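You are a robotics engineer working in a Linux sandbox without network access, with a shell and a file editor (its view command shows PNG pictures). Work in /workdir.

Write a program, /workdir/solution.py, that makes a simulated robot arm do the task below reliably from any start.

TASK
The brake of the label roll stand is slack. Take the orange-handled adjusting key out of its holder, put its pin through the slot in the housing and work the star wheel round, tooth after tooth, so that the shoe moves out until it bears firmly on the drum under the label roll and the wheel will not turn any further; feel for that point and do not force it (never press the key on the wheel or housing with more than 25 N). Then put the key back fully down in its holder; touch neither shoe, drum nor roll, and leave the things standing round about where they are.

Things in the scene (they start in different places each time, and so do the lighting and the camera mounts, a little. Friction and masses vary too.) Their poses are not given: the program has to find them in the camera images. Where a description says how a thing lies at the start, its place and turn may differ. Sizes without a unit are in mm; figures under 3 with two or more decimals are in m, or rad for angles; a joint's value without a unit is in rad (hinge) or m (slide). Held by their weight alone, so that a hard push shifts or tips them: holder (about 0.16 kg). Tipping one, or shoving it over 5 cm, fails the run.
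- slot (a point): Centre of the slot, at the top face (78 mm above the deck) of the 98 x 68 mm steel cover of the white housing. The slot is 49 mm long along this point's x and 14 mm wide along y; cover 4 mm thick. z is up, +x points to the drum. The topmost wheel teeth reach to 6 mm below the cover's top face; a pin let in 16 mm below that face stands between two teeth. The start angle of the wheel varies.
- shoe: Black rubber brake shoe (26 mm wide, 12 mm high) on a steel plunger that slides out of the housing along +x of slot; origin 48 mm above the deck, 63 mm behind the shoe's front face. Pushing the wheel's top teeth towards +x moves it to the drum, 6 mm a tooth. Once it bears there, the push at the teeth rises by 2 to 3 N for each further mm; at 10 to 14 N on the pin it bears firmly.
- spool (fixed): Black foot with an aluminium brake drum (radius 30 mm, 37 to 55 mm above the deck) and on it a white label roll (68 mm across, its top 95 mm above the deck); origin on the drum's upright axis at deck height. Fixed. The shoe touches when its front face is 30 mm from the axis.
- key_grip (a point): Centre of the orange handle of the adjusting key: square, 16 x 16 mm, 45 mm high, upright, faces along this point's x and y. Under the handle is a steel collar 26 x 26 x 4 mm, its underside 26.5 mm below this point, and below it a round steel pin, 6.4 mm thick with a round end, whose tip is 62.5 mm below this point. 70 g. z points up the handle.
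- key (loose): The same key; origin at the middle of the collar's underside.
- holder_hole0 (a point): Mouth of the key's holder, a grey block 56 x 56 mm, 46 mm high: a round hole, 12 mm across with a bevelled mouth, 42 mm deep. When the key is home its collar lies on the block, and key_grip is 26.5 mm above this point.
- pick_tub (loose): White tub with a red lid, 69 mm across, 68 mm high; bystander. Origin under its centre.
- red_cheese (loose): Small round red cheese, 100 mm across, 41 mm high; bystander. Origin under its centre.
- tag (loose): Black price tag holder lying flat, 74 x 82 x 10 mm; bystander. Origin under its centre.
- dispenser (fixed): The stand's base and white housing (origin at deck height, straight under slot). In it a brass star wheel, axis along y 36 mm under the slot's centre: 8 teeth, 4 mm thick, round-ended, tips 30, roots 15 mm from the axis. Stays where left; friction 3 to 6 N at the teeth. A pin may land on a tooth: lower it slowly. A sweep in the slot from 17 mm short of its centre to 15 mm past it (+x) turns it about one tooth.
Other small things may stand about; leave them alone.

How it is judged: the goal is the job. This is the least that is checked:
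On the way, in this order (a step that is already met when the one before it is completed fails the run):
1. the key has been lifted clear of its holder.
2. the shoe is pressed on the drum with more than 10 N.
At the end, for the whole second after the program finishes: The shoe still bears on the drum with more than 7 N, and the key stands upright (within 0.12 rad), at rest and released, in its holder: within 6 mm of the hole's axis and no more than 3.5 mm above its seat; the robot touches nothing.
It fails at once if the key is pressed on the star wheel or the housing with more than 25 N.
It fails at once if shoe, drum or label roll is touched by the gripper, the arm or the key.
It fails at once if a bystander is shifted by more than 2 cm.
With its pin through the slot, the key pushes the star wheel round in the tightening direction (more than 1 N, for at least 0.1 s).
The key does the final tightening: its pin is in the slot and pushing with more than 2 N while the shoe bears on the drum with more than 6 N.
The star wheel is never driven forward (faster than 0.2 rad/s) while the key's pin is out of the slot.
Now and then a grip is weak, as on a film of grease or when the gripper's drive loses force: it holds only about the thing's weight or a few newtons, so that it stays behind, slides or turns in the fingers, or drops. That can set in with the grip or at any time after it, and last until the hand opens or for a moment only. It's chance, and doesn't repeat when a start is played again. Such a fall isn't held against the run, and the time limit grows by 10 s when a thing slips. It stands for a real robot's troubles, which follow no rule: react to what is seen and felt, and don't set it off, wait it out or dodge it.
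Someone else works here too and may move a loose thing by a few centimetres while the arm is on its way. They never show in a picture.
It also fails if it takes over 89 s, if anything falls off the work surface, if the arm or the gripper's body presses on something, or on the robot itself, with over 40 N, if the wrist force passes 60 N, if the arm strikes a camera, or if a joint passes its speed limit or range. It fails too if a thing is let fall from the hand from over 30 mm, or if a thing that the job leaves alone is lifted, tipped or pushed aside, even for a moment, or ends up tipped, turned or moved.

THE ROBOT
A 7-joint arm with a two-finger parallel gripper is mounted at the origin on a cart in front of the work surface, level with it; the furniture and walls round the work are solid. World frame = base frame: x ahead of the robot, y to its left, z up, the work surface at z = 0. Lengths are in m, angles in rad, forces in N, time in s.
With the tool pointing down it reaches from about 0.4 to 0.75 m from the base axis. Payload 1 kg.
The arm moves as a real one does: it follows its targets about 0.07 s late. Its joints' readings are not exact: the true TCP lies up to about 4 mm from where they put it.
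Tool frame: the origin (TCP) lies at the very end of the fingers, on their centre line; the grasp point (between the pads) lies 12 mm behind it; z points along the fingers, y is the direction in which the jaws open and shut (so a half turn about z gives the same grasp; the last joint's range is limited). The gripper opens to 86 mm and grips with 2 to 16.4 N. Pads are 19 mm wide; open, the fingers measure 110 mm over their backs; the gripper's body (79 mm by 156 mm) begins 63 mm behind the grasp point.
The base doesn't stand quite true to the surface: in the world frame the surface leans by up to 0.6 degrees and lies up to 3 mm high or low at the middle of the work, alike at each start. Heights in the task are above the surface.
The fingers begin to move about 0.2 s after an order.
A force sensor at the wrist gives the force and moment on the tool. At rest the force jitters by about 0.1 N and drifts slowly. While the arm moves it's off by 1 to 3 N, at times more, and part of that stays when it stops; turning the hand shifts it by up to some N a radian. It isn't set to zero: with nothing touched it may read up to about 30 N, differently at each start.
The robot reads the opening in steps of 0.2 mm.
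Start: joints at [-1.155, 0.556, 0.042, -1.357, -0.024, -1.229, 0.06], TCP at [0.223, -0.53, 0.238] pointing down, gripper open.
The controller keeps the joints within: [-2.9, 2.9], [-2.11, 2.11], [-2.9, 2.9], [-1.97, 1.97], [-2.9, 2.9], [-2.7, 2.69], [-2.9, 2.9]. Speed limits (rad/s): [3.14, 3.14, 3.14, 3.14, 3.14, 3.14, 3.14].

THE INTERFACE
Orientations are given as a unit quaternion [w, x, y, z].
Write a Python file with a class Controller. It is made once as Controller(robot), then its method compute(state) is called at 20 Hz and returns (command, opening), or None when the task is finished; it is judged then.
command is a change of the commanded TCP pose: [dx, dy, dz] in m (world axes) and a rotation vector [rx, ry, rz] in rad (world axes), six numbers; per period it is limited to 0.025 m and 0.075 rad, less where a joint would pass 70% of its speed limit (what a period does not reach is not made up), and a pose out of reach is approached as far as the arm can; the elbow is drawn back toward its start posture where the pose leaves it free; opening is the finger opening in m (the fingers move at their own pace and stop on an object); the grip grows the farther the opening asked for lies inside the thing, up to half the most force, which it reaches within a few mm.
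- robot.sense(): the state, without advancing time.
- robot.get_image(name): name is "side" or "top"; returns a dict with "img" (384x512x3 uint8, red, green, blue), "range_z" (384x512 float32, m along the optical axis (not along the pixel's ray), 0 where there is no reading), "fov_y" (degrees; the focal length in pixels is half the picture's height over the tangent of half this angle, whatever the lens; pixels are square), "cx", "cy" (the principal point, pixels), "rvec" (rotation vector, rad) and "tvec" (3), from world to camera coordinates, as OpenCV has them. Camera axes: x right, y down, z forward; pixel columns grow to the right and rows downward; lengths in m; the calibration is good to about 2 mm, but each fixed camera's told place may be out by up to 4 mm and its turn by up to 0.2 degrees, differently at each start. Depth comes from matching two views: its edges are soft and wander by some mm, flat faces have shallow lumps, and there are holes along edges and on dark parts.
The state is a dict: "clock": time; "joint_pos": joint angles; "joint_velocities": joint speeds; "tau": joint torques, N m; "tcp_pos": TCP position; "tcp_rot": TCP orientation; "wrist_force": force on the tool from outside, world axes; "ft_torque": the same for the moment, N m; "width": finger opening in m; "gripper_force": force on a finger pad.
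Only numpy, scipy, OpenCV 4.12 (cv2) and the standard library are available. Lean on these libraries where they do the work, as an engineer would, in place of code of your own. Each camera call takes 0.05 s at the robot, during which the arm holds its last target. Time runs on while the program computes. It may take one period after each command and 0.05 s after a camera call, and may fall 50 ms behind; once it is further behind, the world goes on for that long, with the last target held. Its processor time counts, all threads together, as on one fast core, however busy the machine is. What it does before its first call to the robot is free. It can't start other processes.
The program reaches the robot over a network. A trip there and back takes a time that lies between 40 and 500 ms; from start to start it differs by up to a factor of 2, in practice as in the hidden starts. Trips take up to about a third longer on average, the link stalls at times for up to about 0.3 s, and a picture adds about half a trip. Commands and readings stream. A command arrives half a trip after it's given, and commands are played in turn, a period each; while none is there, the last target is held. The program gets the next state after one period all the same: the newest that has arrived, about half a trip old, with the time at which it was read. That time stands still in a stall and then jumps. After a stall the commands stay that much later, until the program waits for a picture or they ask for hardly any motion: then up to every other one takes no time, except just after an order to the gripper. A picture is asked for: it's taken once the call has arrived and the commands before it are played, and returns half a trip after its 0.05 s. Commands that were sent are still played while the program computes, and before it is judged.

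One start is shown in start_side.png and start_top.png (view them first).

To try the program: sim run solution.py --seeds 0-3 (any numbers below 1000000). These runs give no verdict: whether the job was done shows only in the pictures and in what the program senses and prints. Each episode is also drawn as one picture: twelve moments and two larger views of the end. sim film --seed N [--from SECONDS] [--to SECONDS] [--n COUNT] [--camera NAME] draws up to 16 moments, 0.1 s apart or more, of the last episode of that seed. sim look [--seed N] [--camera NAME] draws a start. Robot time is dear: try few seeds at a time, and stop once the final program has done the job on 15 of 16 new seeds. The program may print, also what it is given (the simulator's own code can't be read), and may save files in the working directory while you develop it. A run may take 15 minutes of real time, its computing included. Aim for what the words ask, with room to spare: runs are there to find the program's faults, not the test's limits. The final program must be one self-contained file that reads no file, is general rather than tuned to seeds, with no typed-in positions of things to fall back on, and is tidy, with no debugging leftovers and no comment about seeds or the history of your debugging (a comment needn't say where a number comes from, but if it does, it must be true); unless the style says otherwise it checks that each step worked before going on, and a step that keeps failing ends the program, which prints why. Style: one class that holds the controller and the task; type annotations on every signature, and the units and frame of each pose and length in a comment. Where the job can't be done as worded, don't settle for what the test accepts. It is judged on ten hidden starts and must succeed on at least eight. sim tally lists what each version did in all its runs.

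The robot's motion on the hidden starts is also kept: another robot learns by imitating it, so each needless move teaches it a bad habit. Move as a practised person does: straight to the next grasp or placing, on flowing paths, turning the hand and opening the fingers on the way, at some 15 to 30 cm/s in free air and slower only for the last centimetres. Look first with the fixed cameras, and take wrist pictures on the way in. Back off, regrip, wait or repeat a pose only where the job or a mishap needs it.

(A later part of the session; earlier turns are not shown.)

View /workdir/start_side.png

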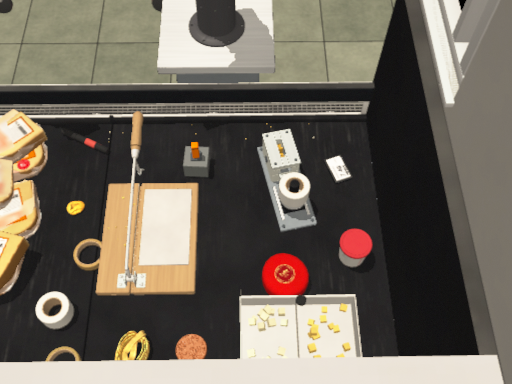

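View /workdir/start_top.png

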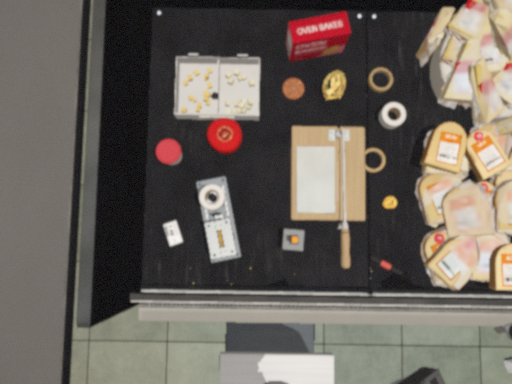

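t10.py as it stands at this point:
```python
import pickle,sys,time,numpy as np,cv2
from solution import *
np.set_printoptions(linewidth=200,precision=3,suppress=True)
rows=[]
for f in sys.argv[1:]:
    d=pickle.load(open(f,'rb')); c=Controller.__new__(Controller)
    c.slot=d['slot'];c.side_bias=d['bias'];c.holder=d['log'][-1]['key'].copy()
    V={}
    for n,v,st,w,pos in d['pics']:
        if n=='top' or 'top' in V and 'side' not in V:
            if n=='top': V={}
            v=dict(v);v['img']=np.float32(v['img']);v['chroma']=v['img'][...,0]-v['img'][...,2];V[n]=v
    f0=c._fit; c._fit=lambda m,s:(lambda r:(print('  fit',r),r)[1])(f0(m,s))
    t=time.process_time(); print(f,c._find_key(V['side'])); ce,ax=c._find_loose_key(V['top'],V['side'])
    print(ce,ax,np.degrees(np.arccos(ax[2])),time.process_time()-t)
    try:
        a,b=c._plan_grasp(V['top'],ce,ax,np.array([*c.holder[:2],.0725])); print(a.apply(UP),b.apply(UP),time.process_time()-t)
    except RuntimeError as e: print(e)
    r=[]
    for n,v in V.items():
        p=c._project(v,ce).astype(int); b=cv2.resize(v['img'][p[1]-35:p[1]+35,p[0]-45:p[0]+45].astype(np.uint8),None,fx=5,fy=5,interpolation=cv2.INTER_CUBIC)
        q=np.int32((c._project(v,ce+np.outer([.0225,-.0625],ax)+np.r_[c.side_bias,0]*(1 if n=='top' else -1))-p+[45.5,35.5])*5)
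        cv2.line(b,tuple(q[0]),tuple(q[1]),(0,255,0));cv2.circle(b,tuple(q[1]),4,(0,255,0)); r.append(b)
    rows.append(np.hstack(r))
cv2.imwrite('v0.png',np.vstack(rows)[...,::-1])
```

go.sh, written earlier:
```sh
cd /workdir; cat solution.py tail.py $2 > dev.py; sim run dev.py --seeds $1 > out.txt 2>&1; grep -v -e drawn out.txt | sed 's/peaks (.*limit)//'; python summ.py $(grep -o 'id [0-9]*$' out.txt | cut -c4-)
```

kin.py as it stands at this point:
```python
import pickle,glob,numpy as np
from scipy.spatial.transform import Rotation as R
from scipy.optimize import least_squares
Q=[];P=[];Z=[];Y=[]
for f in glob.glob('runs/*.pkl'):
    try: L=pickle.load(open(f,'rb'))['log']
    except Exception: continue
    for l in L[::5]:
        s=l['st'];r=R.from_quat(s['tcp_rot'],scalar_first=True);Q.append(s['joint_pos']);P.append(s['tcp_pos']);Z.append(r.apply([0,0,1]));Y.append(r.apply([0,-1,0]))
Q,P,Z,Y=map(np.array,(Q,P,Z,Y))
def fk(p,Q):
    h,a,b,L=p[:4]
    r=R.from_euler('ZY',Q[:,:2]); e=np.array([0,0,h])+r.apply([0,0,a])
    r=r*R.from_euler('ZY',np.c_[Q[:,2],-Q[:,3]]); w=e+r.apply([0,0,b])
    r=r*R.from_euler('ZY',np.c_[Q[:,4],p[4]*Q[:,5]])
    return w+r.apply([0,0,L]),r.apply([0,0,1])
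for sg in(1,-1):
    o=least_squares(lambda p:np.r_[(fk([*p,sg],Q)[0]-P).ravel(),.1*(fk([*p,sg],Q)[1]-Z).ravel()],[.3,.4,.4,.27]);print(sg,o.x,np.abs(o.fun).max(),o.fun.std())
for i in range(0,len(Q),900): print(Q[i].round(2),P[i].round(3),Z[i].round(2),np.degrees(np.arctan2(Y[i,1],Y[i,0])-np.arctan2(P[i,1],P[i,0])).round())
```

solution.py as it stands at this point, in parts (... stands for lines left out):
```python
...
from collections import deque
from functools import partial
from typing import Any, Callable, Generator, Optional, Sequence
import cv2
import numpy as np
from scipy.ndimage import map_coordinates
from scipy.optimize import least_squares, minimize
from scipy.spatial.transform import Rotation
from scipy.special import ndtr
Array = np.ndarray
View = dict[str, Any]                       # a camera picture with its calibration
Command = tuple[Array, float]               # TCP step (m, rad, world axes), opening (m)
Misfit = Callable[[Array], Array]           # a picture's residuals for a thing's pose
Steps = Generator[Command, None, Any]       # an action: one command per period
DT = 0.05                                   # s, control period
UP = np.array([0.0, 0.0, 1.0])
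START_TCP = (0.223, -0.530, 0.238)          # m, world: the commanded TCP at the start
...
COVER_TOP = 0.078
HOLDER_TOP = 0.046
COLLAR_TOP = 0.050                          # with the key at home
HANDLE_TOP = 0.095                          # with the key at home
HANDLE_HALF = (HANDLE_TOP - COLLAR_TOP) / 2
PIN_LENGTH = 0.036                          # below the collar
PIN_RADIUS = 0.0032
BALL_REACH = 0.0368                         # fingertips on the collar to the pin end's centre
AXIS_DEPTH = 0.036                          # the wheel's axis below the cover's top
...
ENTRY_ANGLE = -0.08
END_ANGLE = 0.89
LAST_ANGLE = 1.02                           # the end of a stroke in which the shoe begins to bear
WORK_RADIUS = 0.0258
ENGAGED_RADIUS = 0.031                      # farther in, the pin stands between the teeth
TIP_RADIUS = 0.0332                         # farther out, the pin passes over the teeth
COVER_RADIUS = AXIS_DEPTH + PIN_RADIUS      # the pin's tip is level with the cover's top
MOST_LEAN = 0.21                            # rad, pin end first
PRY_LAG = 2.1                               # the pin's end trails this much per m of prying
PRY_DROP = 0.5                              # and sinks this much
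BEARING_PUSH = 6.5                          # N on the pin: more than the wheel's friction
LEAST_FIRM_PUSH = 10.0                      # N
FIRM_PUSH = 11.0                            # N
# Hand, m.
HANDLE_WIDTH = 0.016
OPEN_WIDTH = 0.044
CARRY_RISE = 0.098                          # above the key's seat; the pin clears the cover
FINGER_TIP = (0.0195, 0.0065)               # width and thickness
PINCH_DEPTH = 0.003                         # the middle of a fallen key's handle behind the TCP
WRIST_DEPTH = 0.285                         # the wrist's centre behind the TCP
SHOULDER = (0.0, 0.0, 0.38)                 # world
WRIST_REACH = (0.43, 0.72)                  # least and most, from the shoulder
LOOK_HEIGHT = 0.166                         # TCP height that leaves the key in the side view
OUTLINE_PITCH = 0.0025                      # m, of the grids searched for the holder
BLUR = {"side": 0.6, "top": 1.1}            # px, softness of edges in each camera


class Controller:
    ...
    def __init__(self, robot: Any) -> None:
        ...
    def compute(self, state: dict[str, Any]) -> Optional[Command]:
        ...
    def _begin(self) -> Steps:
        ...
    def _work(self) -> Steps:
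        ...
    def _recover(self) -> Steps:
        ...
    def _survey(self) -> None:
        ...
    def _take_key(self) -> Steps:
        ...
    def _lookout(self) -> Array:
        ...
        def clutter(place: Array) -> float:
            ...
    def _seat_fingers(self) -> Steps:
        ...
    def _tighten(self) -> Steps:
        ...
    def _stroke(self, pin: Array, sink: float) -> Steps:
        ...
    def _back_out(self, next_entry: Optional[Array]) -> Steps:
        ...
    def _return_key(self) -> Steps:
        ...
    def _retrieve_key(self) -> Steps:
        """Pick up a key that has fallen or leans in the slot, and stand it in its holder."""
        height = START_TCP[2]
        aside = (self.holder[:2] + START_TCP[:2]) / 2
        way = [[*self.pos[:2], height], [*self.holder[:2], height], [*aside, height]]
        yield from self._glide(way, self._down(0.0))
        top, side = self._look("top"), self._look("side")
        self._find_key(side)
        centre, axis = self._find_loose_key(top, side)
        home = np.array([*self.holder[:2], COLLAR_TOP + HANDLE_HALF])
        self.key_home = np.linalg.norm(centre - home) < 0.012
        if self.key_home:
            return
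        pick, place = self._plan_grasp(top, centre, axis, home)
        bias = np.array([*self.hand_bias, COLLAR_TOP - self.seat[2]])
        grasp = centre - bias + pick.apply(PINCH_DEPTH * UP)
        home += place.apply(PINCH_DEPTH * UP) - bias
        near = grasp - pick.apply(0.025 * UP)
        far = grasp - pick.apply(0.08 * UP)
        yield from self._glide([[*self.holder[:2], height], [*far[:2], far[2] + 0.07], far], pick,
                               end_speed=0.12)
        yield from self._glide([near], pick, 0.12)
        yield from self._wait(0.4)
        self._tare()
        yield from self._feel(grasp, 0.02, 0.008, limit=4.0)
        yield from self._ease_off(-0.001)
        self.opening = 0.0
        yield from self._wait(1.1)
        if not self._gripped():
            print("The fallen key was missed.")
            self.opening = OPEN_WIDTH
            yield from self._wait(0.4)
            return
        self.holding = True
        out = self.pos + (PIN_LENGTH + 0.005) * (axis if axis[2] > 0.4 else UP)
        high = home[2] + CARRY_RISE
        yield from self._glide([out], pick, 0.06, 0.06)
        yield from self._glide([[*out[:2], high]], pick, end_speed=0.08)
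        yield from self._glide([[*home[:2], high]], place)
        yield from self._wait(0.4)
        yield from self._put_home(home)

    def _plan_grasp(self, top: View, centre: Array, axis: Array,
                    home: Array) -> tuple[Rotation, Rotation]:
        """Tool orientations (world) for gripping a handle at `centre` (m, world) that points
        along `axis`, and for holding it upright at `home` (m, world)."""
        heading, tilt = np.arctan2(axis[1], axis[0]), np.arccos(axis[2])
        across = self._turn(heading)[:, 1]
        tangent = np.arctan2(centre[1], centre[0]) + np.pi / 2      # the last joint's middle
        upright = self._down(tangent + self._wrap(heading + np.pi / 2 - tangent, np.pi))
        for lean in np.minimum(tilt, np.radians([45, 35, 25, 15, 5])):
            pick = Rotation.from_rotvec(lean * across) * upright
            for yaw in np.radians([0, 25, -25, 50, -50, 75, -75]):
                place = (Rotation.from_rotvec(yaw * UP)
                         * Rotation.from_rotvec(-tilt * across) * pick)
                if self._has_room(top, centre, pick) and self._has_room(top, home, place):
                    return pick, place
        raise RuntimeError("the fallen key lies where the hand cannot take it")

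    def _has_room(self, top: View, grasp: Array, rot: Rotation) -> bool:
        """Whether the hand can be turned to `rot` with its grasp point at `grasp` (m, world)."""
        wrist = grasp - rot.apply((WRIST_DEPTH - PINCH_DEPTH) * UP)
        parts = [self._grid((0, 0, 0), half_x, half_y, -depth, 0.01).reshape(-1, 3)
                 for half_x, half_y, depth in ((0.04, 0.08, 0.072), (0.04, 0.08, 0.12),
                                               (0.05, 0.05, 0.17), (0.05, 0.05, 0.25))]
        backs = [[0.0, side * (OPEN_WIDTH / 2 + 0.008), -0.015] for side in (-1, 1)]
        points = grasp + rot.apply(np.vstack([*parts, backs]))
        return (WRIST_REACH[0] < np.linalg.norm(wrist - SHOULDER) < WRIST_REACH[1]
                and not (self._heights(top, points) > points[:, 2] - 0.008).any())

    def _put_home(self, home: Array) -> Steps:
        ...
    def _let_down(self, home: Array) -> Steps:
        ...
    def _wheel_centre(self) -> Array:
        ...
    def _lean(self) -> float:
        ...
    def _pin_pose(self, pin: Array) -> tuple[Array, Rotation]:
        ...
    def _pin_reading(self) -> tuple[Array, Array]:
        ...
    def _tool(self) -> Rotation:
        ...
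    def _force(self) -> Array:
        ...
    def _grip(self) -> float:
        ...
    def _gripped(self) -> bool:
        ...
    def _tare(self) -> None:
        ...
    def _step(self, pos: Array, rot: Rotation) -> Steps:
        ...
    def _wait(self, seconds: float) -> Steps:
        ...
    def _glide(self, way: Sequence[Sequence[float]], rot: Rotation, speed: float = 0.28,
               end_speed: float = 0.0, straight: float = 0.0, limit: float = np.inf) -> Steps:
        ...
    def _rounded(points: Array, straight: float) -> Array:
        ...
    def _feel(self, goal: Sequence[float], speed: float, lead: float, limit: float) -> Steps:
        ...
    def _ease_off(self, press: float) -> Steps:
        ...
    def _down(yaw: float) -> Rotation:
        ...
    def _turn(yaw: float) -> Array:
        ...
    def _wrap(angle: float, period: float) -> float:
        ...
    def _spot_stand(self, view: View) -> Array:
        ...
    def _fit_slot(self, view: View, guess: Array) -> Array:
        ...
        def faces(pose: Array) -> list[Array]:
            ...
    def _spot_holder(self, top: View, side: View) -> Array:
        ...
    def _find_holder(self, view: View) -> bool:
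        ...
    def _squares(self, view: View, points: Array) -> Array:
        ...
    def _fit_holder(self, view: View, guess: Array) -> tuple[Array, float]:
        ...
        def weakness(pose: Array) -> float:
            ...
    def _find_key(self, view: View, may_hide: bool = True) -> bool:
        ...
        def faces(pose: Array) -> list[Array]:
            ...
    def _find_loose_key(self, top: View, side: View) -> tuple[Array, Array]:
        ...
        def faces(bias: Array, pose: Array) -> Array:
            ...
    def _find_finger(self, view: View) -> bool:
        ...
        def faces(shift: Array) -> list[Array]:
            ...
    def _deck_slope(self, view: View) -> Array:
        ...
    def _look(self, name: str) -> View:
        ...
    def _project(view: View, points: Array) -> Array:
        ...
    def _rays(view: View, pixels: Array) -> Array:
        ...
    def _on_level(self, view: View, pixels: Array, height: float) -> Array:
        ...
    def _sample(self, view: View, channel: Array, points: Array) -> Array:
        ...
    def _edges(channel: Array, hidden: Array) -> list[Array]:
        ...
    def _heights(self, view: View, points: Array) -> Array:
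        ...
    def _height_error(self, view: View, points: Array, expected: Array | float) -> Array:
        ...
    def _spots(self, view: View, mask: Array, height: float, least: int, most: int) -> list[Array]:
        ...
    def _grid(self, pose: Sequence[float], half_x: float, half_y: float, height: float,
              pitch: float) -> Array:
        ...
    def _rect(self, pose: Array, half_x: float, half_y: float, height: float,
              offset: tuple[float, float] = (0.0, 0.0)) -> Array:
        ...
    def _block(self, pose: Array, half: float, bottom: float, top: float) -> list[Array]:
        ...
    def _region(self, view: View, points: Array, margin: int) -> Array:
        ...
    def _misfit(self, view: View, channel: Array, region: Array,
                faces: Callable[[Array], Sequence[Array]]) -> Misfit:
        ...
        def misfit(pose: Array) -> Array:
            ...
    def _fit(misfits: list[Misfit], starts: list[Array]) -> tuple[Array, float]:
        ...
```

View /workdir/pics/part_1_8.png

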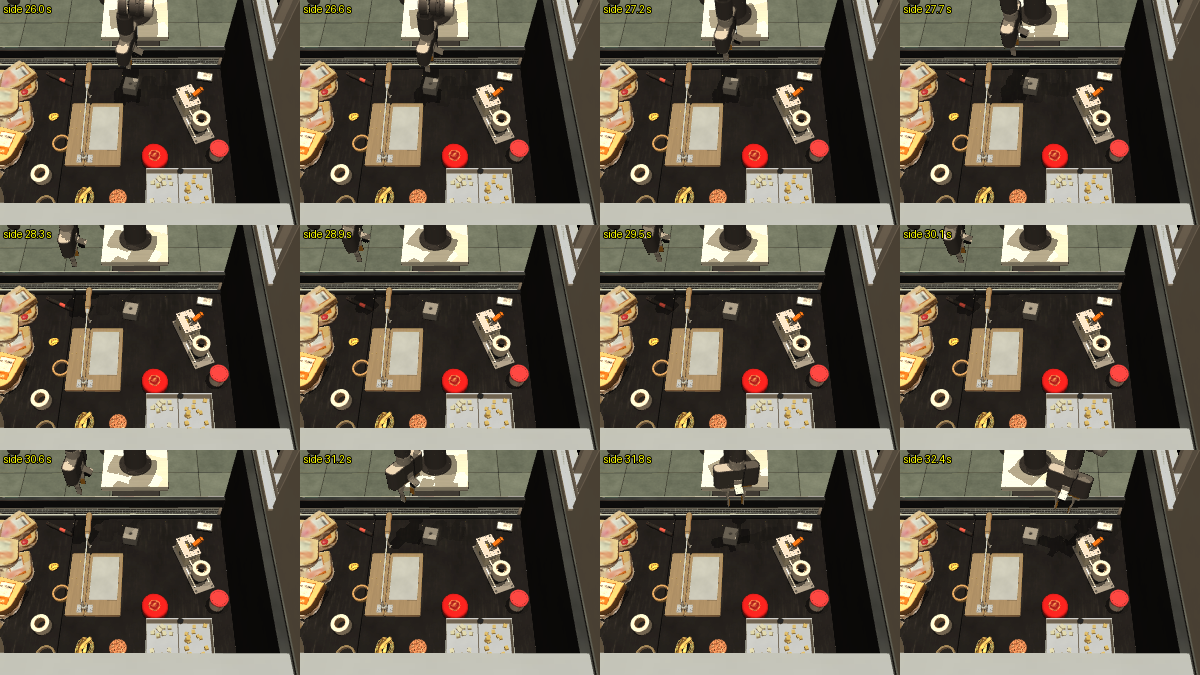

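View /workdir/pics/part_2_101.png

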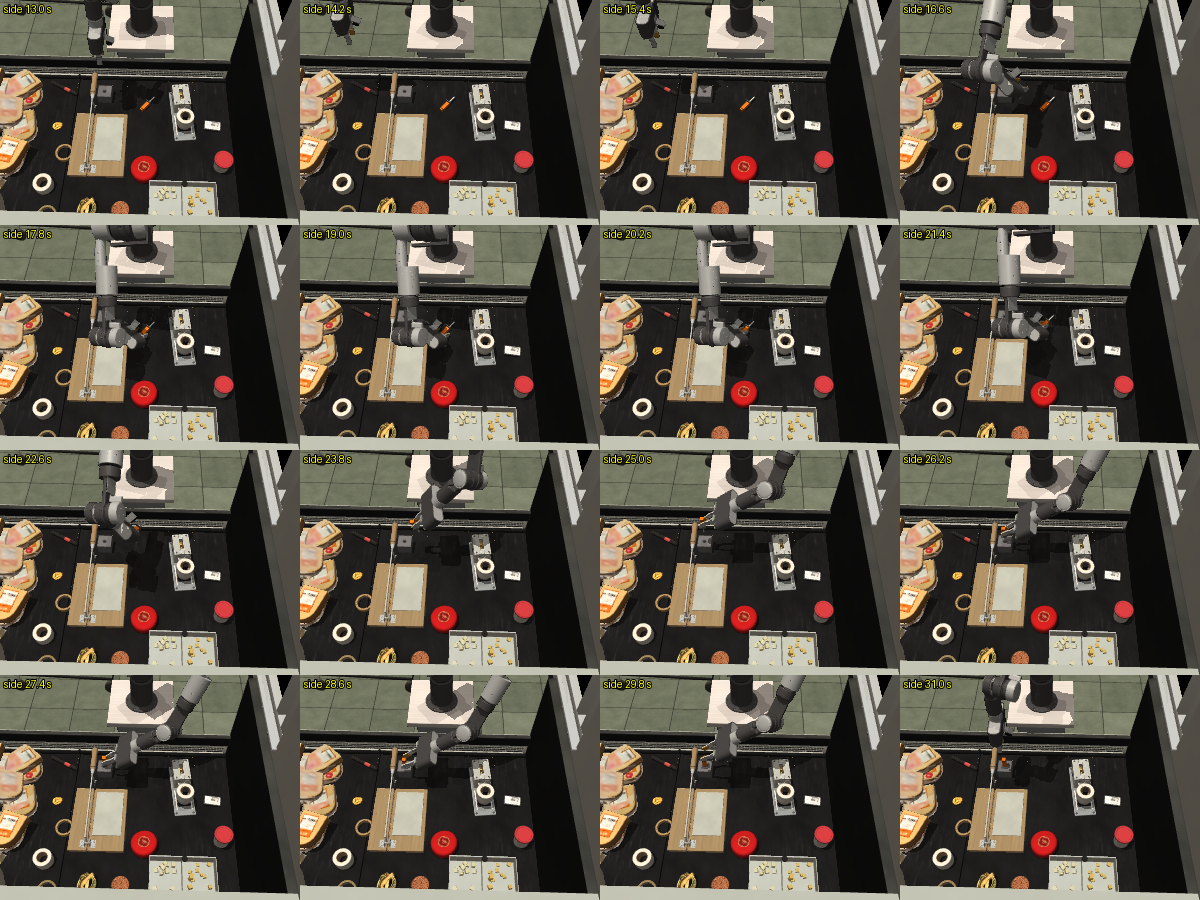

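```bash
cd /workdir && cat > wall.py <<'E'
import pickle,glob,numpy as np
from solution import *
np.set_printoptions(linewidth=250,precision=3,suppress=True)
class Rb:
    def __init__(s,d): s.d=d
    def get_image(s,n): return {k:s.d[n][k] for k in('img','range_z','fov_y','cx','cy','rvec','tvec')}
    st=pickle.load(open('data/c0_104016.pkl','rb'))['st']
    def sense(s): return s.st
D={f[5:-4]:pickle.load(open(f,'rb')) for f in sorted(glob.glob('data/[cs]*.pkl'))}
for f in '28143 15962 1753 28923 20013 44230 25656 16246 68418 61587 58220'.split():
    p=pickle.load(open('runs/%s.pkl'%f,'rb'))['pics']; D[f]={'top':p[0][1],'side':p[1][1]}
for k,d in D.items():
    c=Controller(Rb(d)); c._survey(); out=[]
    for n in('top','side'):
        v=c._look(n); px=np.moveaxis(np.indices(v['range_z'].shape)[::-1],0,-1)
        P=(v['eye']+c._rays(v,px)*v['range_z'][...,None])[v['range_z']>0]
        for z0,z1 in((.15,.3),(.3,.45),(.45,.6),(.6,.8)):
            m=(P[:,0]>.35)&(P[:,0]<.6)&(P[:,1]>.1)&(P[:,2]>z0)&(P[:,2]<z1)
            out.append(np.percentile(P[m,1],20) if m.sum()>20 else np.nan)
    print(k,c.slot,np.array(out),'gap %.3f'%(np.nanmedian(out[:3])-c.slot[1]))
E
python wall.py; python - <<'E'
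import pickle,numpy as np
for i in (25656,1753):
    L=pickle.load(open('/workdir/runs/%d.pkl'%i,'rb'))['log']; l=[l for l in L if 'stroke' in l['w']][50]; print(l['st']['joint_pos'].round(2))
E
```

```text
c0_104016 [0.477 0.202 0.25 ] [0.388 0.39    nan   nan 0.388 0.388   nan   nan] gap 0.187
c1_38915 [0.508 0.16  0.628] [0.392 0.393   nan   nan 0.384 0.388   nan   nan] gap 0.232
c2_86482 [0.483 0.2   0.564] [0.387 0.388   nan   nan 0.388 0.388   nan   nan] gap 0.187
c3_56262 [ 0.447  0.221 -0.21 ] [0.387 0.389   nan   nan 0.388 0.389   nan   nan] gap 0.167
c4_19716 [0.459 0.162 0.316] [0.391 0.39    nan   nan 0.388 0.387   nan   nan] gap 0.228
c5_115126 [0.434 0.106 0.442] [0.39  0.39    nan   nan 0.386 0.387   nan   nan] gap 0.285
s101608 [ 0.531  0.228 -0.122] [0.39  0.392   nan   nan 0.39  0.391   nan   nan] gap 0.163
s111226 [ 0.445  0.161 -0.07 ] [0.384 0.386   nan   nan 0.385 0.386   nan   nan] gap 0.224
s36709 [ 0.418  0.138 -0.102] [0.387 0.387   nan   nan 0.386 0.388   nan   nan] gap 0.249
s38521 [0.462 0.136 0.048] [0.388 0.39    nan   nan 0.391 0.39    nan   nan] gap 0.253
s42077 [0.435 0.191 0.667] [0.389 0.389   nan   nan 0.385 0.387   nan   nan] gap 0.198
s57333 [0.495 0.151 0.174] [0.385 0.385   nan   nan 0.383 0.384   nan   nan] gap 0.234
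s58265 [0.442 0.032 0.613] [0.386 0.386   nan   nan 0.39  0.388   nan   nan] gap 0.354
s80457 [0.447 0.092 0.076] [0.383 0.384   nan   nan 0.393 0.391   nan   nan] gap 0.291
s81255 [0.551 0.15  0.364] [0.395 0.395   nan   nan 0.389 0.392   nan   nan] gap 0.244
s82219 [0.571 0.145 0.624] [0.386 0.386   nan   nan 0.388 0.389   nan   nan] gap 0.241
s85280 [0.458 0.164 0.906] [0.387 0.389   nan   nan 0.386 0.384   nan   nan] gap 0.224
s94147 [0.428 0.081 0.15 ] [0.391 0.393   nan   nan 0.392 0.392   nan   nan] gap 0.311
28143 [0.578 0.136 0.343] [0.387 0.386   nan   nan 0.391 0.391   nan   nan] gap 0.251
15962 [0.425 0.075 0.312] [0.388 0.391   nan   nan 0.388 0.389   nan   nan] gap 0.315
1753 [0.523 0.225 0.365] [0.389 0.39    nan   nan 0.384 0.385   nan   nan] gap 0.165
28923 [0.487 0.16  0.352] [0.389 0.39    nan   nan 0.388 0.387   nan   nan] gap 0.229
20013 [0.466 0.084 0.113] [0.388 0.389   nan   nan 0.392 0.393   nan   nan] gap 0.305
44230 [0.441 0.107 0.294] [0.387 0.391   nan   nan 0.386 0.387   nan   nan] gap 0.282
25656 [0.44  0.242 0.495] [0.393 0.392   nan   nan 0.386 0.386   nan   nan] gap 0.150
16246 [ 0.502  0.16  -0.085] [0.39  0.39    nan   nan 0.388 0.387   nan   nan] gap 0.230
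68418 [0.451 0.145 0.288] [0.385 0.386   nan   nan 0.385 0.387   nan   nan] gap 0.240
61587 [0.458 0.179 0.101] [0.39  0.392   nan   nan 0.382 0.383   nan   nan] gap 0.212
58220 [0.454 0.133 0.471] [0.39  0.39    nan   nan 0.38  0.382   nan   nan] gap 0.257
[ 0.78  0.55 -0.31 -1.9   0.31 -0.52  1.35]
[ 0.49  0.59 -0.05 -1.77  0.01 -0.57  1.66]
```

```bash
cd /workdir && python - <<'E'
s=open('solution.py').read()
def rep(a,b,n=1):
    global s
    assert s.count(a)==n,(a,s.count(a))
    s=s.replace(a,b)
rep("np.radians([45, 35, 25, 15, 5])","np.radians([45, 35, 25, 10, 0, -10])")
rep('''        parts = [self._grid((0, 0, 0), half_x, half_y, -depth, 0.01).reshape(-1, 3)
                 for half_x, half_y, depth in ((0.04, 0.08, 0.072), (0.04, 0.08, 0.12),
                                               (0.05, 0.05, 0.17), (0.05, 0.05, 0.25))]
''','''        parts = [self._grid((0, 0, 0), half_x, half_y, -depth, 0.01).reshape(-1, 3)
                 for half_x, half_y, depth in HAND_SECTIONS]
''')
rep('''SHOULDER = (''','''# Sections of hand and wrist: half sizes along the tool's x and y, depth behind that handle.
HAND_SECTIONS = ((0.04, 0.08, 0.072), (0.04, 0.08, 0.12), (0.05, 0.05, 0.18), (0.12, 0.12, 0.28))
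SHOULDER = (''')
rep("yield from self._glide(way, self._down(0.0))","yield from self._glide(way, self._down(0.0), straight=0.04)")
open('solution.py','w').write(s)
E
python t10.py keep/d11.pkl keep/d8.pkl; bash go.sh 8,12 drop1.py 2>&1 | grep -v '^   st'; sed -n 1,330p solution.py
```

```text
keep/d11.pkl True
  fit (array([ 0.459,  0.072,  0.103, -1.047,  0.89 , -0.232]), np.float64(0.969739668215577))
[0.459 0.072 0.103] [ 0.389 -0.673  0.63 ] 50.979054816917255 0.592787588
[-0.287  0.497 -0.819] [-0.094 -0.259 -0.961] 0.6018863210000001
keep/d8.pkl False
  fit (array([0.522, 0.26 , 0.104, 1.936, 0.811, 0.052]), np.float64(0.9268002330767808))
[0.522 0.26  0.104] [-0.259  0.677  0.689] 46.47632743306164 0.41738338200000014
[-0.062  0.162 -0.985] [-0.297  0.779 -0.552] 0.4339390390000002
seed 8: stopped at 31.91 s: the arm or the gripper's body pressed on something with over 40 N (arm upper2 on cheese_case_c2) (31.91 s, 1.43 s of it while the program computed)
  : {'wrist_N': 14.04, 'joint_speed': 0.7}
  printed:
    The key has slipped from the fingers.
    fallen [0.522 0.26  0.104] [-0.27  0.67  0.7 ]
    [-0.07  0.16 -0.98] [-0.31  0.77 -0.56]
seed 12: ran (22.71 s, 1.33 s of it while the program computed)
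  : {'wrist_N': 14.39, 'joint_speed': 0.37}
  printed:
    The key has slipped from the fingers.
    fallen [0.44  0.263 0.105] [-0.21  0.34  0.92]
    Stopped: the fallen key lies where the hand cannot take it
    id 25656
2 run
== 25656 slot [440.3 242.3  28.3] slope [-2.6  5.3] seat 49.8 hb [5.9 3.7] key [(413.2, -187.2, -12.3), (412.8, -186.8, -11.5), (411.1, -185.0, -14.5), (411.4, -185.7, -11.7)] j4 -1.96
   take_key 0.5 (5.9s) F 14.0 
   return_key 16.0 (1.6s) F 4.4 last held dz 98.0 w 11.6 F [-2.6  1.9 -0.6]
   glide 17.6 (0.3s) F 3.6 
   retrieve_key 18.2 (2.1s) F 4.4 
"""Tighten the brake of the label roll stand with its adjusting key.

Units are m, rad, N and s. Positions are in the world (base) frame unless a comment says
otherwise. A "flat pose" is (x, y, yaw) on the deck, in the world frame. The slot frame has its
origin at the slot's centre on the cover's top face, +x towards the drum and z up.
"""
from collections import deque
from functools import partial
from typing import Any, Callable, Generator, Optional, Sequence

import cv2
import numpy as np
from scipy.ndimage import map_coordinates
from scipy.optimize import least_squares, minimize
from scipy.spatial.transform import Rotation
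from scipy.special import ndtr

Array = np.ndarray
View = dict[str, Any]                       # a camera picture with its calibration
Command = tuple[Array, float]               # TCP step (m, rad, world axes), opening (m)
Misfit = Callable[[Array], Array]           # a picture's residuals for a thing's pose
Steps = Generator[Command, None, Any]       # an action: one command per period

DT = 0.05                                   # s, control period
UP = np.array([0.0, 0.0, 1.0])
START_TCP = (0.223, -0.530, 0.238)          # m, world: the commanded TCP at the start

# Sizes of the things, m; heights are above the deck.
COVER_TOP = 0.078
HOLDER_TOP = 0.046
COLLAR_TOP = 0.050                          # with the key at home
HANDLE_TOP = 0.095                          # with the key at home
HANDLE_HALF = (HANDLE_TOP - COLLAR_TOP) / 2
PIN_LENGTH = 0.036                          # below the collar
PIN_RADIUS = 0.0032
BALL_REACH = 0.0368                         # fingertips on the collar to the pin end's centre
AXIS_DEPTH = 0.036                          # the wheel's axis below the cover's top

# A stroke follows a tooth round the wheel. The grip bears little sideways load on the pin, so the
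# arc lies on the wheel's forward side, where much of the push acts along the key. The centre of
# the pin's round end is placed in wheel coordinates: (angle from upright towards the drum in rad,
# y of the slot frame in m, radius from the wheel's axis in m).
ENTRY_ANGLE = -0.08
END_ANGLE = 0.89
LAST_ANGLE = 1.02                           # the end of a stroke in which the shoe begins to bear
WORK_RADIUS = 0.0258
ENGAGED_RADIUS = 0.031                      # farther in, the pin stands between the teeth
TIP_RADIUS = 0.0332                         # farther out, the pin passes over the teeth
COVER_RADIUS = AXIS_DEPTH + PIN_RADIUS      # the pin's tip is level with the cover's top
MOST_LEAN = 0.21                            # rad, pin end first
PRY_LAG = 2.1                               # the pin's end trails this much per m of prying
PRY_DROP = 0.5                              # and sinks this much
BEARING_PUSH = 6.5                          # N on the pin: more than the wheel's friction
LEAST_FIRM_PUSH = 10.0                      # N
FIRM_PUSH = 11.0                            # N

# Hand, m.
HANDLE_WIDTH = 0.016
OPEN_WIDTH = 0.044
CARRY_RISE = 0.098                          # above the key's seat; the pin clears the cover
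FINGER_TIP = (0.0195, 0.0065)               # width and thickness
PINCH_DEPTH = 0.003                         # the middle of a fallen key's handle behind the TCP
WRIST_DEPTH = 0.285                         # the wrist's centre behind the TCP
# Sections of hand and wrist: half sizes along the tool's x and y, depth behind that handle.
HAND_SECTIONS = ((0.04, 0.08, 0.072), (0.04, 0.08, 0.12), (0.05, 0.05, 0.18), (0.12, 0.12, 0.28))
SHOULDER = (0.0, 0.0, 0.38)                 # world
WRIST_REACH = (0.43, 0.72)                  # least and most, from the shoulder
LOOK_HEIGHT = 0.166                         # TCP height that leaves the key in the side view
OUTLINE_PITCH = 0.0025                      # m, of the grids searched for the holder
BLUR = {"side": 0.6, "top": 1.1}            # px, softness of edges in each camera


class Controller:
    """Finds key and slot, works the star wheel until it is felt to stop, returns the key."""

    def __init__(self, robot: Any) -> None:
        self.robot = robot
        self.state = robot.sense()
        jaws = self._tool().apply([0.0, -1.0, 0.0])
        self.pos = np.array(START_TCP)                              # m, world: commanded TCP
        self.rot = self._down(np.arctan2(jaws[1], jaws[0]))         # commanded, tool to world
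        self.speed = 0.0                                            # m/s of the commanded TCP
        self.opening = OPEN_WIDTH                                   # m
        self.forces = deque([self.state["wrist_force"]], maxlen=5)  # N, world axes
        self.zero = self.state["wrist_force"]                       # N, reading in free air
        self.grips = deque([0.0], maxlen=3)                         # N on a pad
        self.stale = 0                                              # periods without news
        self.slot = np.zeros(3)                                     # flat pose
        self.holder = np.zeros(3)                                   # flat pose
        self.key = np.zeros(3)                                      # flat pose, in the holder
        self.backdrop: View = {}                # the side view without the arm
        self.side_bias = np.zeros(2)            # m, world: added to what the side camera sees
        self.hand_bias = np.zeros(2)            # m, world: TCP as seen less TCP as read
        self.parallax = np.zeros(2)             # change of hand_bias per m that the deck is high
        self.slope = np.zeros(2)                # rise of the deck per m along world x and y
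        self.seat = np.zeros(3)                 # m, world: TCP on the collar of the key at home
        self.key_home = False                   # the key was in its holder when last looked for
        self.holding = False
        self.tight = False
        self.rounds = 0                         # times that the key has been gone for
        self.task = self._begin()

    def compute(self, state: dict[str, Any]) -> Optional[Command]:
        self.stale = self.stale + 1 if state["clock"] <= self.state["clock"] else 0
        self.state = state
        self.forces.append(state["wrist_force"])
        self.grips.append(state["gripper_force"])
        if self.holding and state["width"] < HANDLE_WIDTH - 0.005:
            print("The key has slipped from the fingers.")
            self.holding = False
            self.task = self._recover()
        try:
            return next(self.task, None)
        except RuntimeError as reason:
            print(f"Stopped: {reason}")
            return None

    # ---------------------------------------------------------------- the task

    def _begin(self) -> Steps:
        self._survey()
        yield from self._work()

    def _work(self) -> Steps:
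        """Fetch the key, tighten and return it; a slipping key is gripped anew at its holder."""
        while not (self.tight and self.key_home):
            self.rounds += 1
            if self.rounds > 5:
                raise RuntimeError("the wheel could not be brought to a firm stop" if self.key_home
                                   else "the key could not be put back")
            if not self.key_home:
                yield from self._retrieve_key()
            elif (yield from self._take_key()):
                yield from self._tighten()
                yield from self._return_key()
        print("The brake is firm and the key is back in its holder.")

    def _recover(self) -> Steps:
        """Go on after the key has left the fingers."""
        self.opening = OPEN_WIDTH
        yield from self._glide([[*self.pos[:2], max(self.pos[2] + 0.01, LOOK_HEIGHT)]], self.rot)
        self._find_key(self._look("side"), may_hide=False)
        yield from self._work()

    def _survey(self) -> None:
        """Find slot, holder, key and the deck's lean with both cameras."""
        top, side = self._look("top"), self._look("side")
        slot_top = self._fit_slot(top, self._spot_stand(top))
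        slot_side = self._fit_slot(side, slot_top)
        self.slot = (slot_top + slot_side) / 2
        self.side_bias = (slot_top - slot_side)[:2] / 2
        self.holder = self._spot_holder(top, side)
        if not self._find_key(side):
            raise RuntimeError("the key is not in its holder")
        self.slope = (self._deck_slope(top) + self._deck_slope(side)) / 2
        self.backdrop = side

    def _take_key(self) -> Steps:
        """Look at key and finger together on the way in, then grip the handle; False if the key
        is not in its holder."""
        for attempt in range(5):
            self.opening = OPEN_WIDTH
            yield from self._glide([self._lookout()], self._down(self.key[2]))
            yield from self._wait(0.15)
            view = self._look("side")
            self._tare()
            if not self._find_key(view):
                return False
            if not self._find_finger(view) and attempt == 0:
                self.backdrop = view
                continue
            if (yield from self._seat_fingers()):
                self.hand_bias = self.hand_bias + self.parallax * (self.seat[2] - COLLAR_TOP)
                self.holding = True
                return True
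            print("The grip is not good; gripping again.")
            self.opening = OPEN_WIDTH
            yield from self._glide([self.pos + 0.008 * UP], self.rot, 0.015, 0.015)
            yield from self._glide([[*self.pos[:2], HANDLE_TOP + 0.03]], self.rot, 0.1, 0.1)
        raise RuntimeError("the key could not be gripped")

    def _lookout(self) -> Array:
        """The TCP place (m, world) nearest above the key from which the side camera sees the
        key, and the front finger against dark deck."""
        finger = 0.03 * self._turn(self.key[2])[:, 0]
        places = [np.array([*self.key[:2] - self.hand_bias + shift, LOOK_HEIGHT])
                  for shift in ((0, 0), (0.02, -0.07), (0.02, 0.07), (0.05, -0.07), (0.05, 0.07))]

        def clutter(place: Array) -> float:
            region = self._region(self.backdrop, (place + finger)[None], 8)
            return max(np.percentile(self.backdrop["img"][..., 2][region], 92), 75.0)

        return min(places, key=clutter)

    def _seat_fingers(self) -> Steps:
        """Close with the fingertips resting on the collar, which braces the key against the
        push; True if the grip is good."""
        xy = self.key[:2] - self.hand_bias
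        way = [[*xy, HANDLE_TOP + 0.025], [*xy, COLLAR_TOP + 0.020]]
        if (yield from self._glide(way, self._down(self.key[2]), 0.15, 0.025, limit=7.0)):
            return False
        self.opening = HANDLE_WIDTH + 0.0008
        if (yield from self._feel([*xy, COLLAR_TOP + 0.008], 0.025, 0.012, limit=5.0)):
            return False
        self._tare()
        if not (yield from self._feel([*xy, COLLAR_TOP - 0.011], 0.009, 0.004, limit=2.0)):
            return False
        self.opening = 0.0
        yield from self._ease_off(0.001)
        yield from self._wait(0.3)
        self.seat = self.state["tcp_pos"].copy()
        # The shoulder breaks loose last, so a brisk, straight lift would jerk towards the base.
        outward = np.array([*xy, 0.0]) / np.linalg.norm(xy)
        yield from self._glide([self.pos + 0.006 * UP + 0.003 * outward], self.rot, 0.015, 0.015)
        return self._gripped()

    def _tighten(self) -> Steps:
        """Carry the key to the slot and work the wheel until it stops firmly or the key slips."""
        pin = np.array([ENTRY_ANGLE, 0.0, COVER_RADIUS + 0.005])        # wheel coordinates
        entry, lean = self._pin_pose(pin)
        high = self.seat[2] + CARRY_RISE
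        way = [[*self.seat[:2], high], [*entry[:2], high], entry]
        if (yield from self._glide(way, lean, end_speed=0.009, straight=0.037, limit=10.0)):
            print("The key met something on its way to the slot.")
            return
        self._tare()
        for stroke in range(10):
            outcome = yield from self._stroke(pin, 0.008 if stroke == 0 else 0.014)
            pin[::2] = ENTRY_ANGLE, COVER_RADIUS - 0.001
            self.tight = outcome == "firm"
            yield from self._back_out(pin if outcome == "swept" else None)
            if self.tight:
                return
            if outcome != "swept":
                print(f"Stroke given up: {outcome}.")
                return
        raise RuntimeError("the wheel does not come to a stop")

    def _stroke(self, pin: Array, sink: float) -> Steps:
        """Let the pin in at `sink` m/s and push one tooth on, by feel; returns how it ended.

        `pin` is the commanded place in wheel coordinates and is moved along.
        """
        pushes = []                                     # N, while the pin drives the tooth
        end = END_ANGLE
        for _ in range(int(10.0 / DT)):
            (angle, _, radius), (push, sideways, outward) = self._pin_reading()
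            load = np.linalg.norm([push, sideways, outward])
            pried = max(self.state["width"] - HANDLE_WIDTH, 0.0)
            if radius < ENGAGED_RADIUS and push > 2.5:
                pushes.append(push)
                if push >= (FIRM_PUSH if pried < 0.003 else LEAST_FIRM_PUSH):
                    return "firm"
                if angle > 0.6 and push > min(np.median(pushes) + 1.3, BEARING_PUSH):
                    end = LAST_ANGLE
            if pried > (0.008 if load > BEARING_PUSH else 0.004) or self._grip() < 4.0:
                return "the key gives way in the fingers"
            if load > 19.0:
                return "the pin is jammed"
            if radius > TIP_RADIUS + 0.0035 and outward > 4.0:
                return "the pin met the cover"
            if angle > end - 0.02:
                return "swept"
            if radius > TIP_RADIUS + 0.001 and load < 2.0:
                self.zero = self.zero + 0.2 * (self.state["wrist_force"] - self.zero)
            if self.stale < 2:
                # Under load the command runs ahead, the arm dips and a pried key slides down.
                loaded = np.clip((push - BEARING_PUSH + 1.0) / 2.0, 0.0, 1.0) if pushes else 0.0
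                goal = min(WORK_RADIUS, (0.0195 + 0.018 * self._lean()) / np.sin(max(pin[0], 0.1)))
                goal /= np.cos(loaded * np.clip(pin[0] - angle, 0.0, 0.5))
                goal += loaded * (0.001 + 0.00015 * push * np.cos(angle) ** 2) + PRY_DROP * pried
                spare = 2.0 + 0.5 * max(push, 0.0) - outward            # N, before the pin rises
                inward = max(min(sink, 7.0 * (pin[2] - goal), 0.005 * spare), -0.012)
                if (radius - pin[2] < 0.35 * sink) if inward > 0.0 else (
                        pin[2] < max(radius + 0.003, goal)):
                    pin[2] -= inward * DT
                if pushes or pin[2] < goal + 0.003 or spare < 0.5:
                    give = 0.0004 * max(push - 4.0, 0.0) + PRY_LAG * max(pried - 0.001, 0.0)
                    rest = (end - pin[0]) * WORK_RADIUS + give
                    speed = min(0.0035 * (9.0 - load), 5.0 * rest)
                    pin[0] += np.clip(speed, 0.004, 0.016) / pin[2] * DT
                pin[1] += 0.002 * (sideways - np.clip(sideways, -1.2, 1.2)) * DT
            yield from self._step(*self._pin_pose(pin))
        return "the pin does not get on"

    def _back_out(self, next_entry: Optional[Array]) -> Steps:
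        """Lift the pin without turning the wheel back, and go on to `next_entry` (wheel
        coordinates), if any. The stroke's last readings arrive only now, and may be firm."""
        here = self._pin_reading()[0]
        free = self._pin_pose(here + [0.0, 0.0, 0.001])[0]
        x = min(here[2] * np.sin(here[0]), 0.017)       # m, slot frame: clear of the slot's end
        top = np.array([np.arctan2(x, COVER_RADIUS), here[1], np.hypot(x, COVER_RADIUS)])
        way = [free, self._pin_pose(top)[0]]
        if next_entry is not None:
            way += [self._pin_pose(next_entry + [0.0, 0.0, rise])[0] for rise in (0.003, 0.0)]
        for command in self._glide(way, self.rot, 0.055, 0.03 if next_entry is None else 0.014):
            yield command
            place, force = self._pin_reading()
            self.tight |= place[2] < ENGAGED_RADIUS and force[0] >= FIRM_PUSH

    def _return_key(self) -> Steps:
        """Carry the key back and put it in its holder, wherever that stands now."""
        high = self.seat[2] + CARRY_RISE
        way = [[*self.pos[:2], high], [*self.key[:2] - self.hand_bias, high]]
        yield from self._glide(way, self._down(self.key[2]), straight=0.015)
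        if not self._find_holder(self._look("side")):
            print("The holder is not to be seen; feeling for it where it stood.")
        yield from self._put_home(np.array([*self.holder[:2] - self.hand_bias, self.seat[2]]))

    def _retrieve_key(self) -> Steps:
        """Pick up a key that has fallen or leans in the slot, and stand it in its holder."""
        height = START_TCP[2]
        aside = (self.holder[:2] + START_TCP[:2]) / 2
        way = [[*self.pos[:2], height], [*self.holder[:2], height], [*aside, height]]
        yield from self._glide(way, self._down(0.0), straight=0.04)
        top, side = self._look("top"), self._look("side")
        self._find_key(side)
        centre, axis = self._find_loose_key(top, side)
        home = np.array([*self.holder[:2], COLLAR_TOP + HANDLE_HALF])
        self.key_home = np.linalg.norm(centre - home) < 0.012
        if self.key_home:
            return
        pick, place = self._plan_grasp(top, centre, axis, home)
        bias = np.array([*self.hand_bias, COLLAR_TOP - self.seat[2]])
        grasp = centre - bias + pick.apply(PINCH_DEPTH * UP)
        home += place.apply(PINCH_DEPTH * UP) - bias
        near = grasp - pick.apply(0.025 * UP)
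        far = grasp - pick.apply(0.08 * UP)
        yield from self._glide([[*self.holder[:2], height], [*far[:2], far[2] + 0.07], far], pick,
                               end_speed=0.12)
```

```bash
cd /workdir && python - <<'E'
s=open('solution.py').read()
def rep(a,b,n=1):
    global s
    assert s.count(a)==n,(a,s.count(a))
    s=s.replace(a,b)
rep("(0.12, 0.12, 0.28)","(0.08, 0.08, 0.28)")
rep('''        tangent = np.arctan2(centre[1], centre[0]) + np.pi / 2      # the last joint's middle
        upright = self._down(tangent + self._wrap(heading + np.pi / 2 - tangent, np.pi))
''','''        easy = np.arctan2(centre[1], centre[0]) + 0.9       # jaw yaw that suits the last joint
        upright = self._down(easy + self._wrap(heading + np.pi / 2 - easy, np.pi))
''')
rep("[0, 25, -25, 50, -50, 75, -75]","[0, 25, -25, 50, -50, 75]")
open('solution.py','w').write(s)
E
bash go.sh 8,12 drop1.py 2>&1 | grep -v '^   st'
```

```text
seed 8: ran (46.98 s, 1.84 s of it while the program computed)
  : {'wrist_N': 14.7, 'joint_speed': 0.48}
  printed:
    The key has slipped from the fingers.
    fallen [0.522 0.261 0.104] [-0.24  0.68  0.69]
    [-0. -0. -1.] [-0.24  0.68 -0.69]
    The brake is firm and the key is back in its holder.
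    id 1753
seed 12: ran (45.04 s, 1.26 s of it while the program computed)
  : {'wrist_N': 15.04, 'joint_speed': 0.37}
  printed:
    The key has slipped from the fingers.
    fallen [0.443 0.233 0.105] [ 0.09 -0.33  0.94]
    [-0.09  0.33 -0.94] [-0.  0. -1.]
    The brake is firm and the key is back in its holder.
    id 25656
2 run
== 1753 slot [523.3 224.5  20.9] slope [-3.1  2.5] seat 51.0 hb [-0.3 -1.0] key [(441.5, -10.2, -12.8), (441.6, -10.1, -12.8), (440.5, -10.3, -10.9), (440.2, -10.5, -10.0), (441.2, -12.5, 17.3)] j4 -1.95
   take_key 0.4 (6.2s) F 14.2 
   return_key 23.7 (1.7s) F 2.5 last held dz 98.0 w 12.7 F [ 0.8 -0.8  1.0]
   glide 25.4 (0.4s) F 1.4 
   retrieve_key 26.1 (17.8s) F 5.9 
== 25656 slot [440.3 242.3  28.3] slope [-2.6  5.3] seat 49.8 hb [3.7 1.2] key [(413.2, -187.2, -12.3), (413.0, -186.8, -11.6), (413.3, -186.9, -12.3), (412.8, -186.9, -12.2), (412.7, -186.3, -13.6)] j4 -1.96
   take_key 0.5 (5.9s) F 14.2 
   return_key 23.7 (1.6s) F 2.4 last held dz 98.0 w 11.6 F [-0.2  1.3 -0.3]
   glide 25.3 (0.3s) F 4.8 
   retrieve_key 25.9 (16.2s) F 3.1
```

```bash
cd /workdir && python - <<'E'
import pickle,glob,numpy as np
for f in glob.glob('runs/*.pkl'):
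    L=[l for l in pickle.load(open(f,'rb'))['log'] if 'stroke' in l['w'] or 'back_out' in l['w']]
    if not L: continue
    P=np.array([l['pr'][0] for l in L]);F=np.array([l['pr'][1] for l in L]); m=(P[:,2]<.031); k=m&(F[:,0]>9)
    print(f,'min outward %.1f'%F[m,2].min(),'at firm',(F[k,2].min().round(1),F[k,2].max().round(1),np.degrees(P[k,0].max()).round()) if k.any() else None)
E
sed -n 330,400p solution.py; awk 'length>100{print FILENAME": "FNR}' solution.py
```

```text
runs/30400.pkl min outward -1.2 at firm None
runs/25656.pkl min outward -2.4 at firm (np.float64(1.9), np.float64(4.0), np.float64(36.0))
runs/7629.pkl min outward -1.3 at firm (np.float64(2.3), np.float64(3.9), np.float64(34.0))
runs/44230.pkl min outward -1.4 at firm (np.float64(1.9), np.float64(3.2), np.float64(34.0))
runs/61587.pkl min outward -1.6 at firm (np.float64(1.7), np.float64(2.9), np.float64(39.0))
runs/11744.pkl min outward -1.9 at firm (np.float64(2.9), np.float64(5.1), np.float64(23.0))
runs/1753.pkl min outward -0.9 at firm (np.float64(-0.5), np.float64(1.1), np.float64(54.0))
runs/2295.pkl min outward -1.6 at firm (np.float64(1.8), np.float64(3.0), np.float64(51.0))
runs/15962.pkl min outward -1.8 at firm (np.float64(2.2), np.float64(3.1), np.float64(37.0))
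runs/58220.pkl min outward -1.3 at firm (np.float64(0.8), np.float64(2.6), np.float64(49.0))
runs/20013.pkl min outward -1.3 at firm (np.float64(2.7), np.float64(3.1), np.float64(47.0))
runs/60482.pkl min outward -1.0 at firm (np.float64(0.8), np.float64(2.0), np.float64(50.0))
runs/28143.pkl min outward -1.1 at firm (np.float64(2.3), np.float64(4.7), np.float64(10.0))
runs/28923.pkl min outward -1.2 at firm (np.float64(2.0), np.float64(2.8), np.float64(52.0))
runs/16246.pkl min outward -1.2 at firm (np.float64(2.8), np.float64(5.5), np.float64(21.0))
runs/62909.pkl min outward -1.2 at firm (np.float64(2.5), np.float64(3.9), np.float64(40.0))
                               end_speed=0.12)
        yield from self._glide([near], pick, 0.12)
        yield from self._wait(0.4)
        self._tare()
        yield from self._feel(grasp, 0.02, 0.008, limit=4.0)
        yield from self._ease_off(-0.001)
        self.opening = 0.0
        yield from self._wait(1.1)
        if not self._gripped():
            print("The fallen key was missed.")
            self.opening = OPEN_WIDTH
            yield from self._wait(0.4)
            return
        self.holding = True
        out = self.pos + (PIN_LENGTH + 0.005) * (axis if axis[2] > 0.4 else UP)
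        high = home[2] + CARRY_RISE
        yield from self._glide([out], pick, 0.06, 0.06)
        yield from self._glide([[*out[:2], high]], pick, end_speed=0.08)
        yield from self._glide([[*home[:2], high]], place)
        yield from self._wait(0.4)
        yield from self._put_home(home)

    def _plan_grasp(self, top: View, centre: Array, axis: Array,
                    home: Array) -> tuple[Rotation, Rotation]:
        """Tool orientations (world) for gripping a handle at `centre` (m, world) that points
        along `axis`, and for holding it upright at `home` (m, world)."""
        heading, tilt = np.arctan2(axis[1], axis[0]), np.arccos(axis[2])
        across = self._turn(heading)[:, 1]
        easy = np.arctan2(centre[1], centre[0]) + 0.9       # jaw yaw that suits the last joint
        upright = self._down(easy + self._wrap(heading + np.pi / 2 - easy, np.pi))
        for lean in np.minimum(tilt, np.radians([45, 35, 25, 10, 0, -10])):
            pick = Rotation.from_rotvec(lean * across) * upright
            for yaw in np.radians([0, 25, -25, 50, -50, 75]):
                place = (Rotation.from_rotvec(yaw * UP)
                         * Rotation.from_rotvec(-tilt * across) * pick)
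                if self._has_room(top, centre, pick) and self._has_room(top, home, place):
                    return pick, place
        raise RuntimeError("the fallen key lies where the hand cannot take it")

    def _has_room(self, top: View, grasp: Array, rot: Rotation) -> bool:
        """Whether the hand can be turned to `rot` with its grasp point at `grasp` (m, world)."""
        wrist = grasp - rot.apply((WRIST_DEPTH - PINCH_DEPTH) * UP)
        parts = [self._grid((0, 0, 0), half_x, half_y, -depth, 0.01).reshape(-1, 3)
                 for half_x, half_y, depth in HAND_SECTIONS]
        backs = [[0.0, side * (OPEN_WIDTH / 2 + 0.008), -0.015] for side in (-1, 1)]
        points = grasp + rot.apply(np.vstack([*parts, backs]))
        return (WRIST_REACH[0] < np.linalg.norm(wrist - SHOULDER) < WRIST_REACH[1]
                and not (self._heights(top, points) > points[:, 2] - 0.008).any())

    def _put_home(self, home: Array) -> Steps:
        """Stand the key in its holder, let go and look whether it is there; `home` (m, world) is
        the TCP with the key fully down."""
        self._tare()
        yield from self._let_down(home)
        self.holding = False
        self.opening = OPEN_WIDTH
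        yield from self._wait(0.4)
        yield from self._glide([[*self.pos[:2], LOOK_HEIGHT]], self._down(self.key[2]), 0.15,
                               straight=0.05)
        self._find_key(self._look("side"))

    def _let_down(self, home: Array) -> Steps:
        """Feel the pin into the hole; `home` (m, world) is the TCP with the key fully down."""
        shifts = [(0, 0), (5, 0), (-5, 0), (0, 5), (0, -5), (10, 0), (-10, 0), (15, 0), (-15, 0)]
        jaws = self.rot.apply([0.0, 1.0, 0.0])
        for across, along in np.array(shifts) / 1000:   # m, level: across and along the jaws
            goal = home + across * np.cross(jaws, UP) + along * jaws
            mouth = goal + (PIN_LENGTH + 0.007) * UP
            way = [[*mouth[:2], max(self.pos[2] - 0.03, mouth[2]) + 0.002], mouth]
            yield from self._glide(way, self.rot, 0.12, 0.014)
            for rise, speed in ((PIN_LENGTH - 0.007, 0.014), (0.010, 0.04), (0.0008, 0.016)):
solution.py: 428
solution.py: 703
solution.py: 712
solution.py: 830
```

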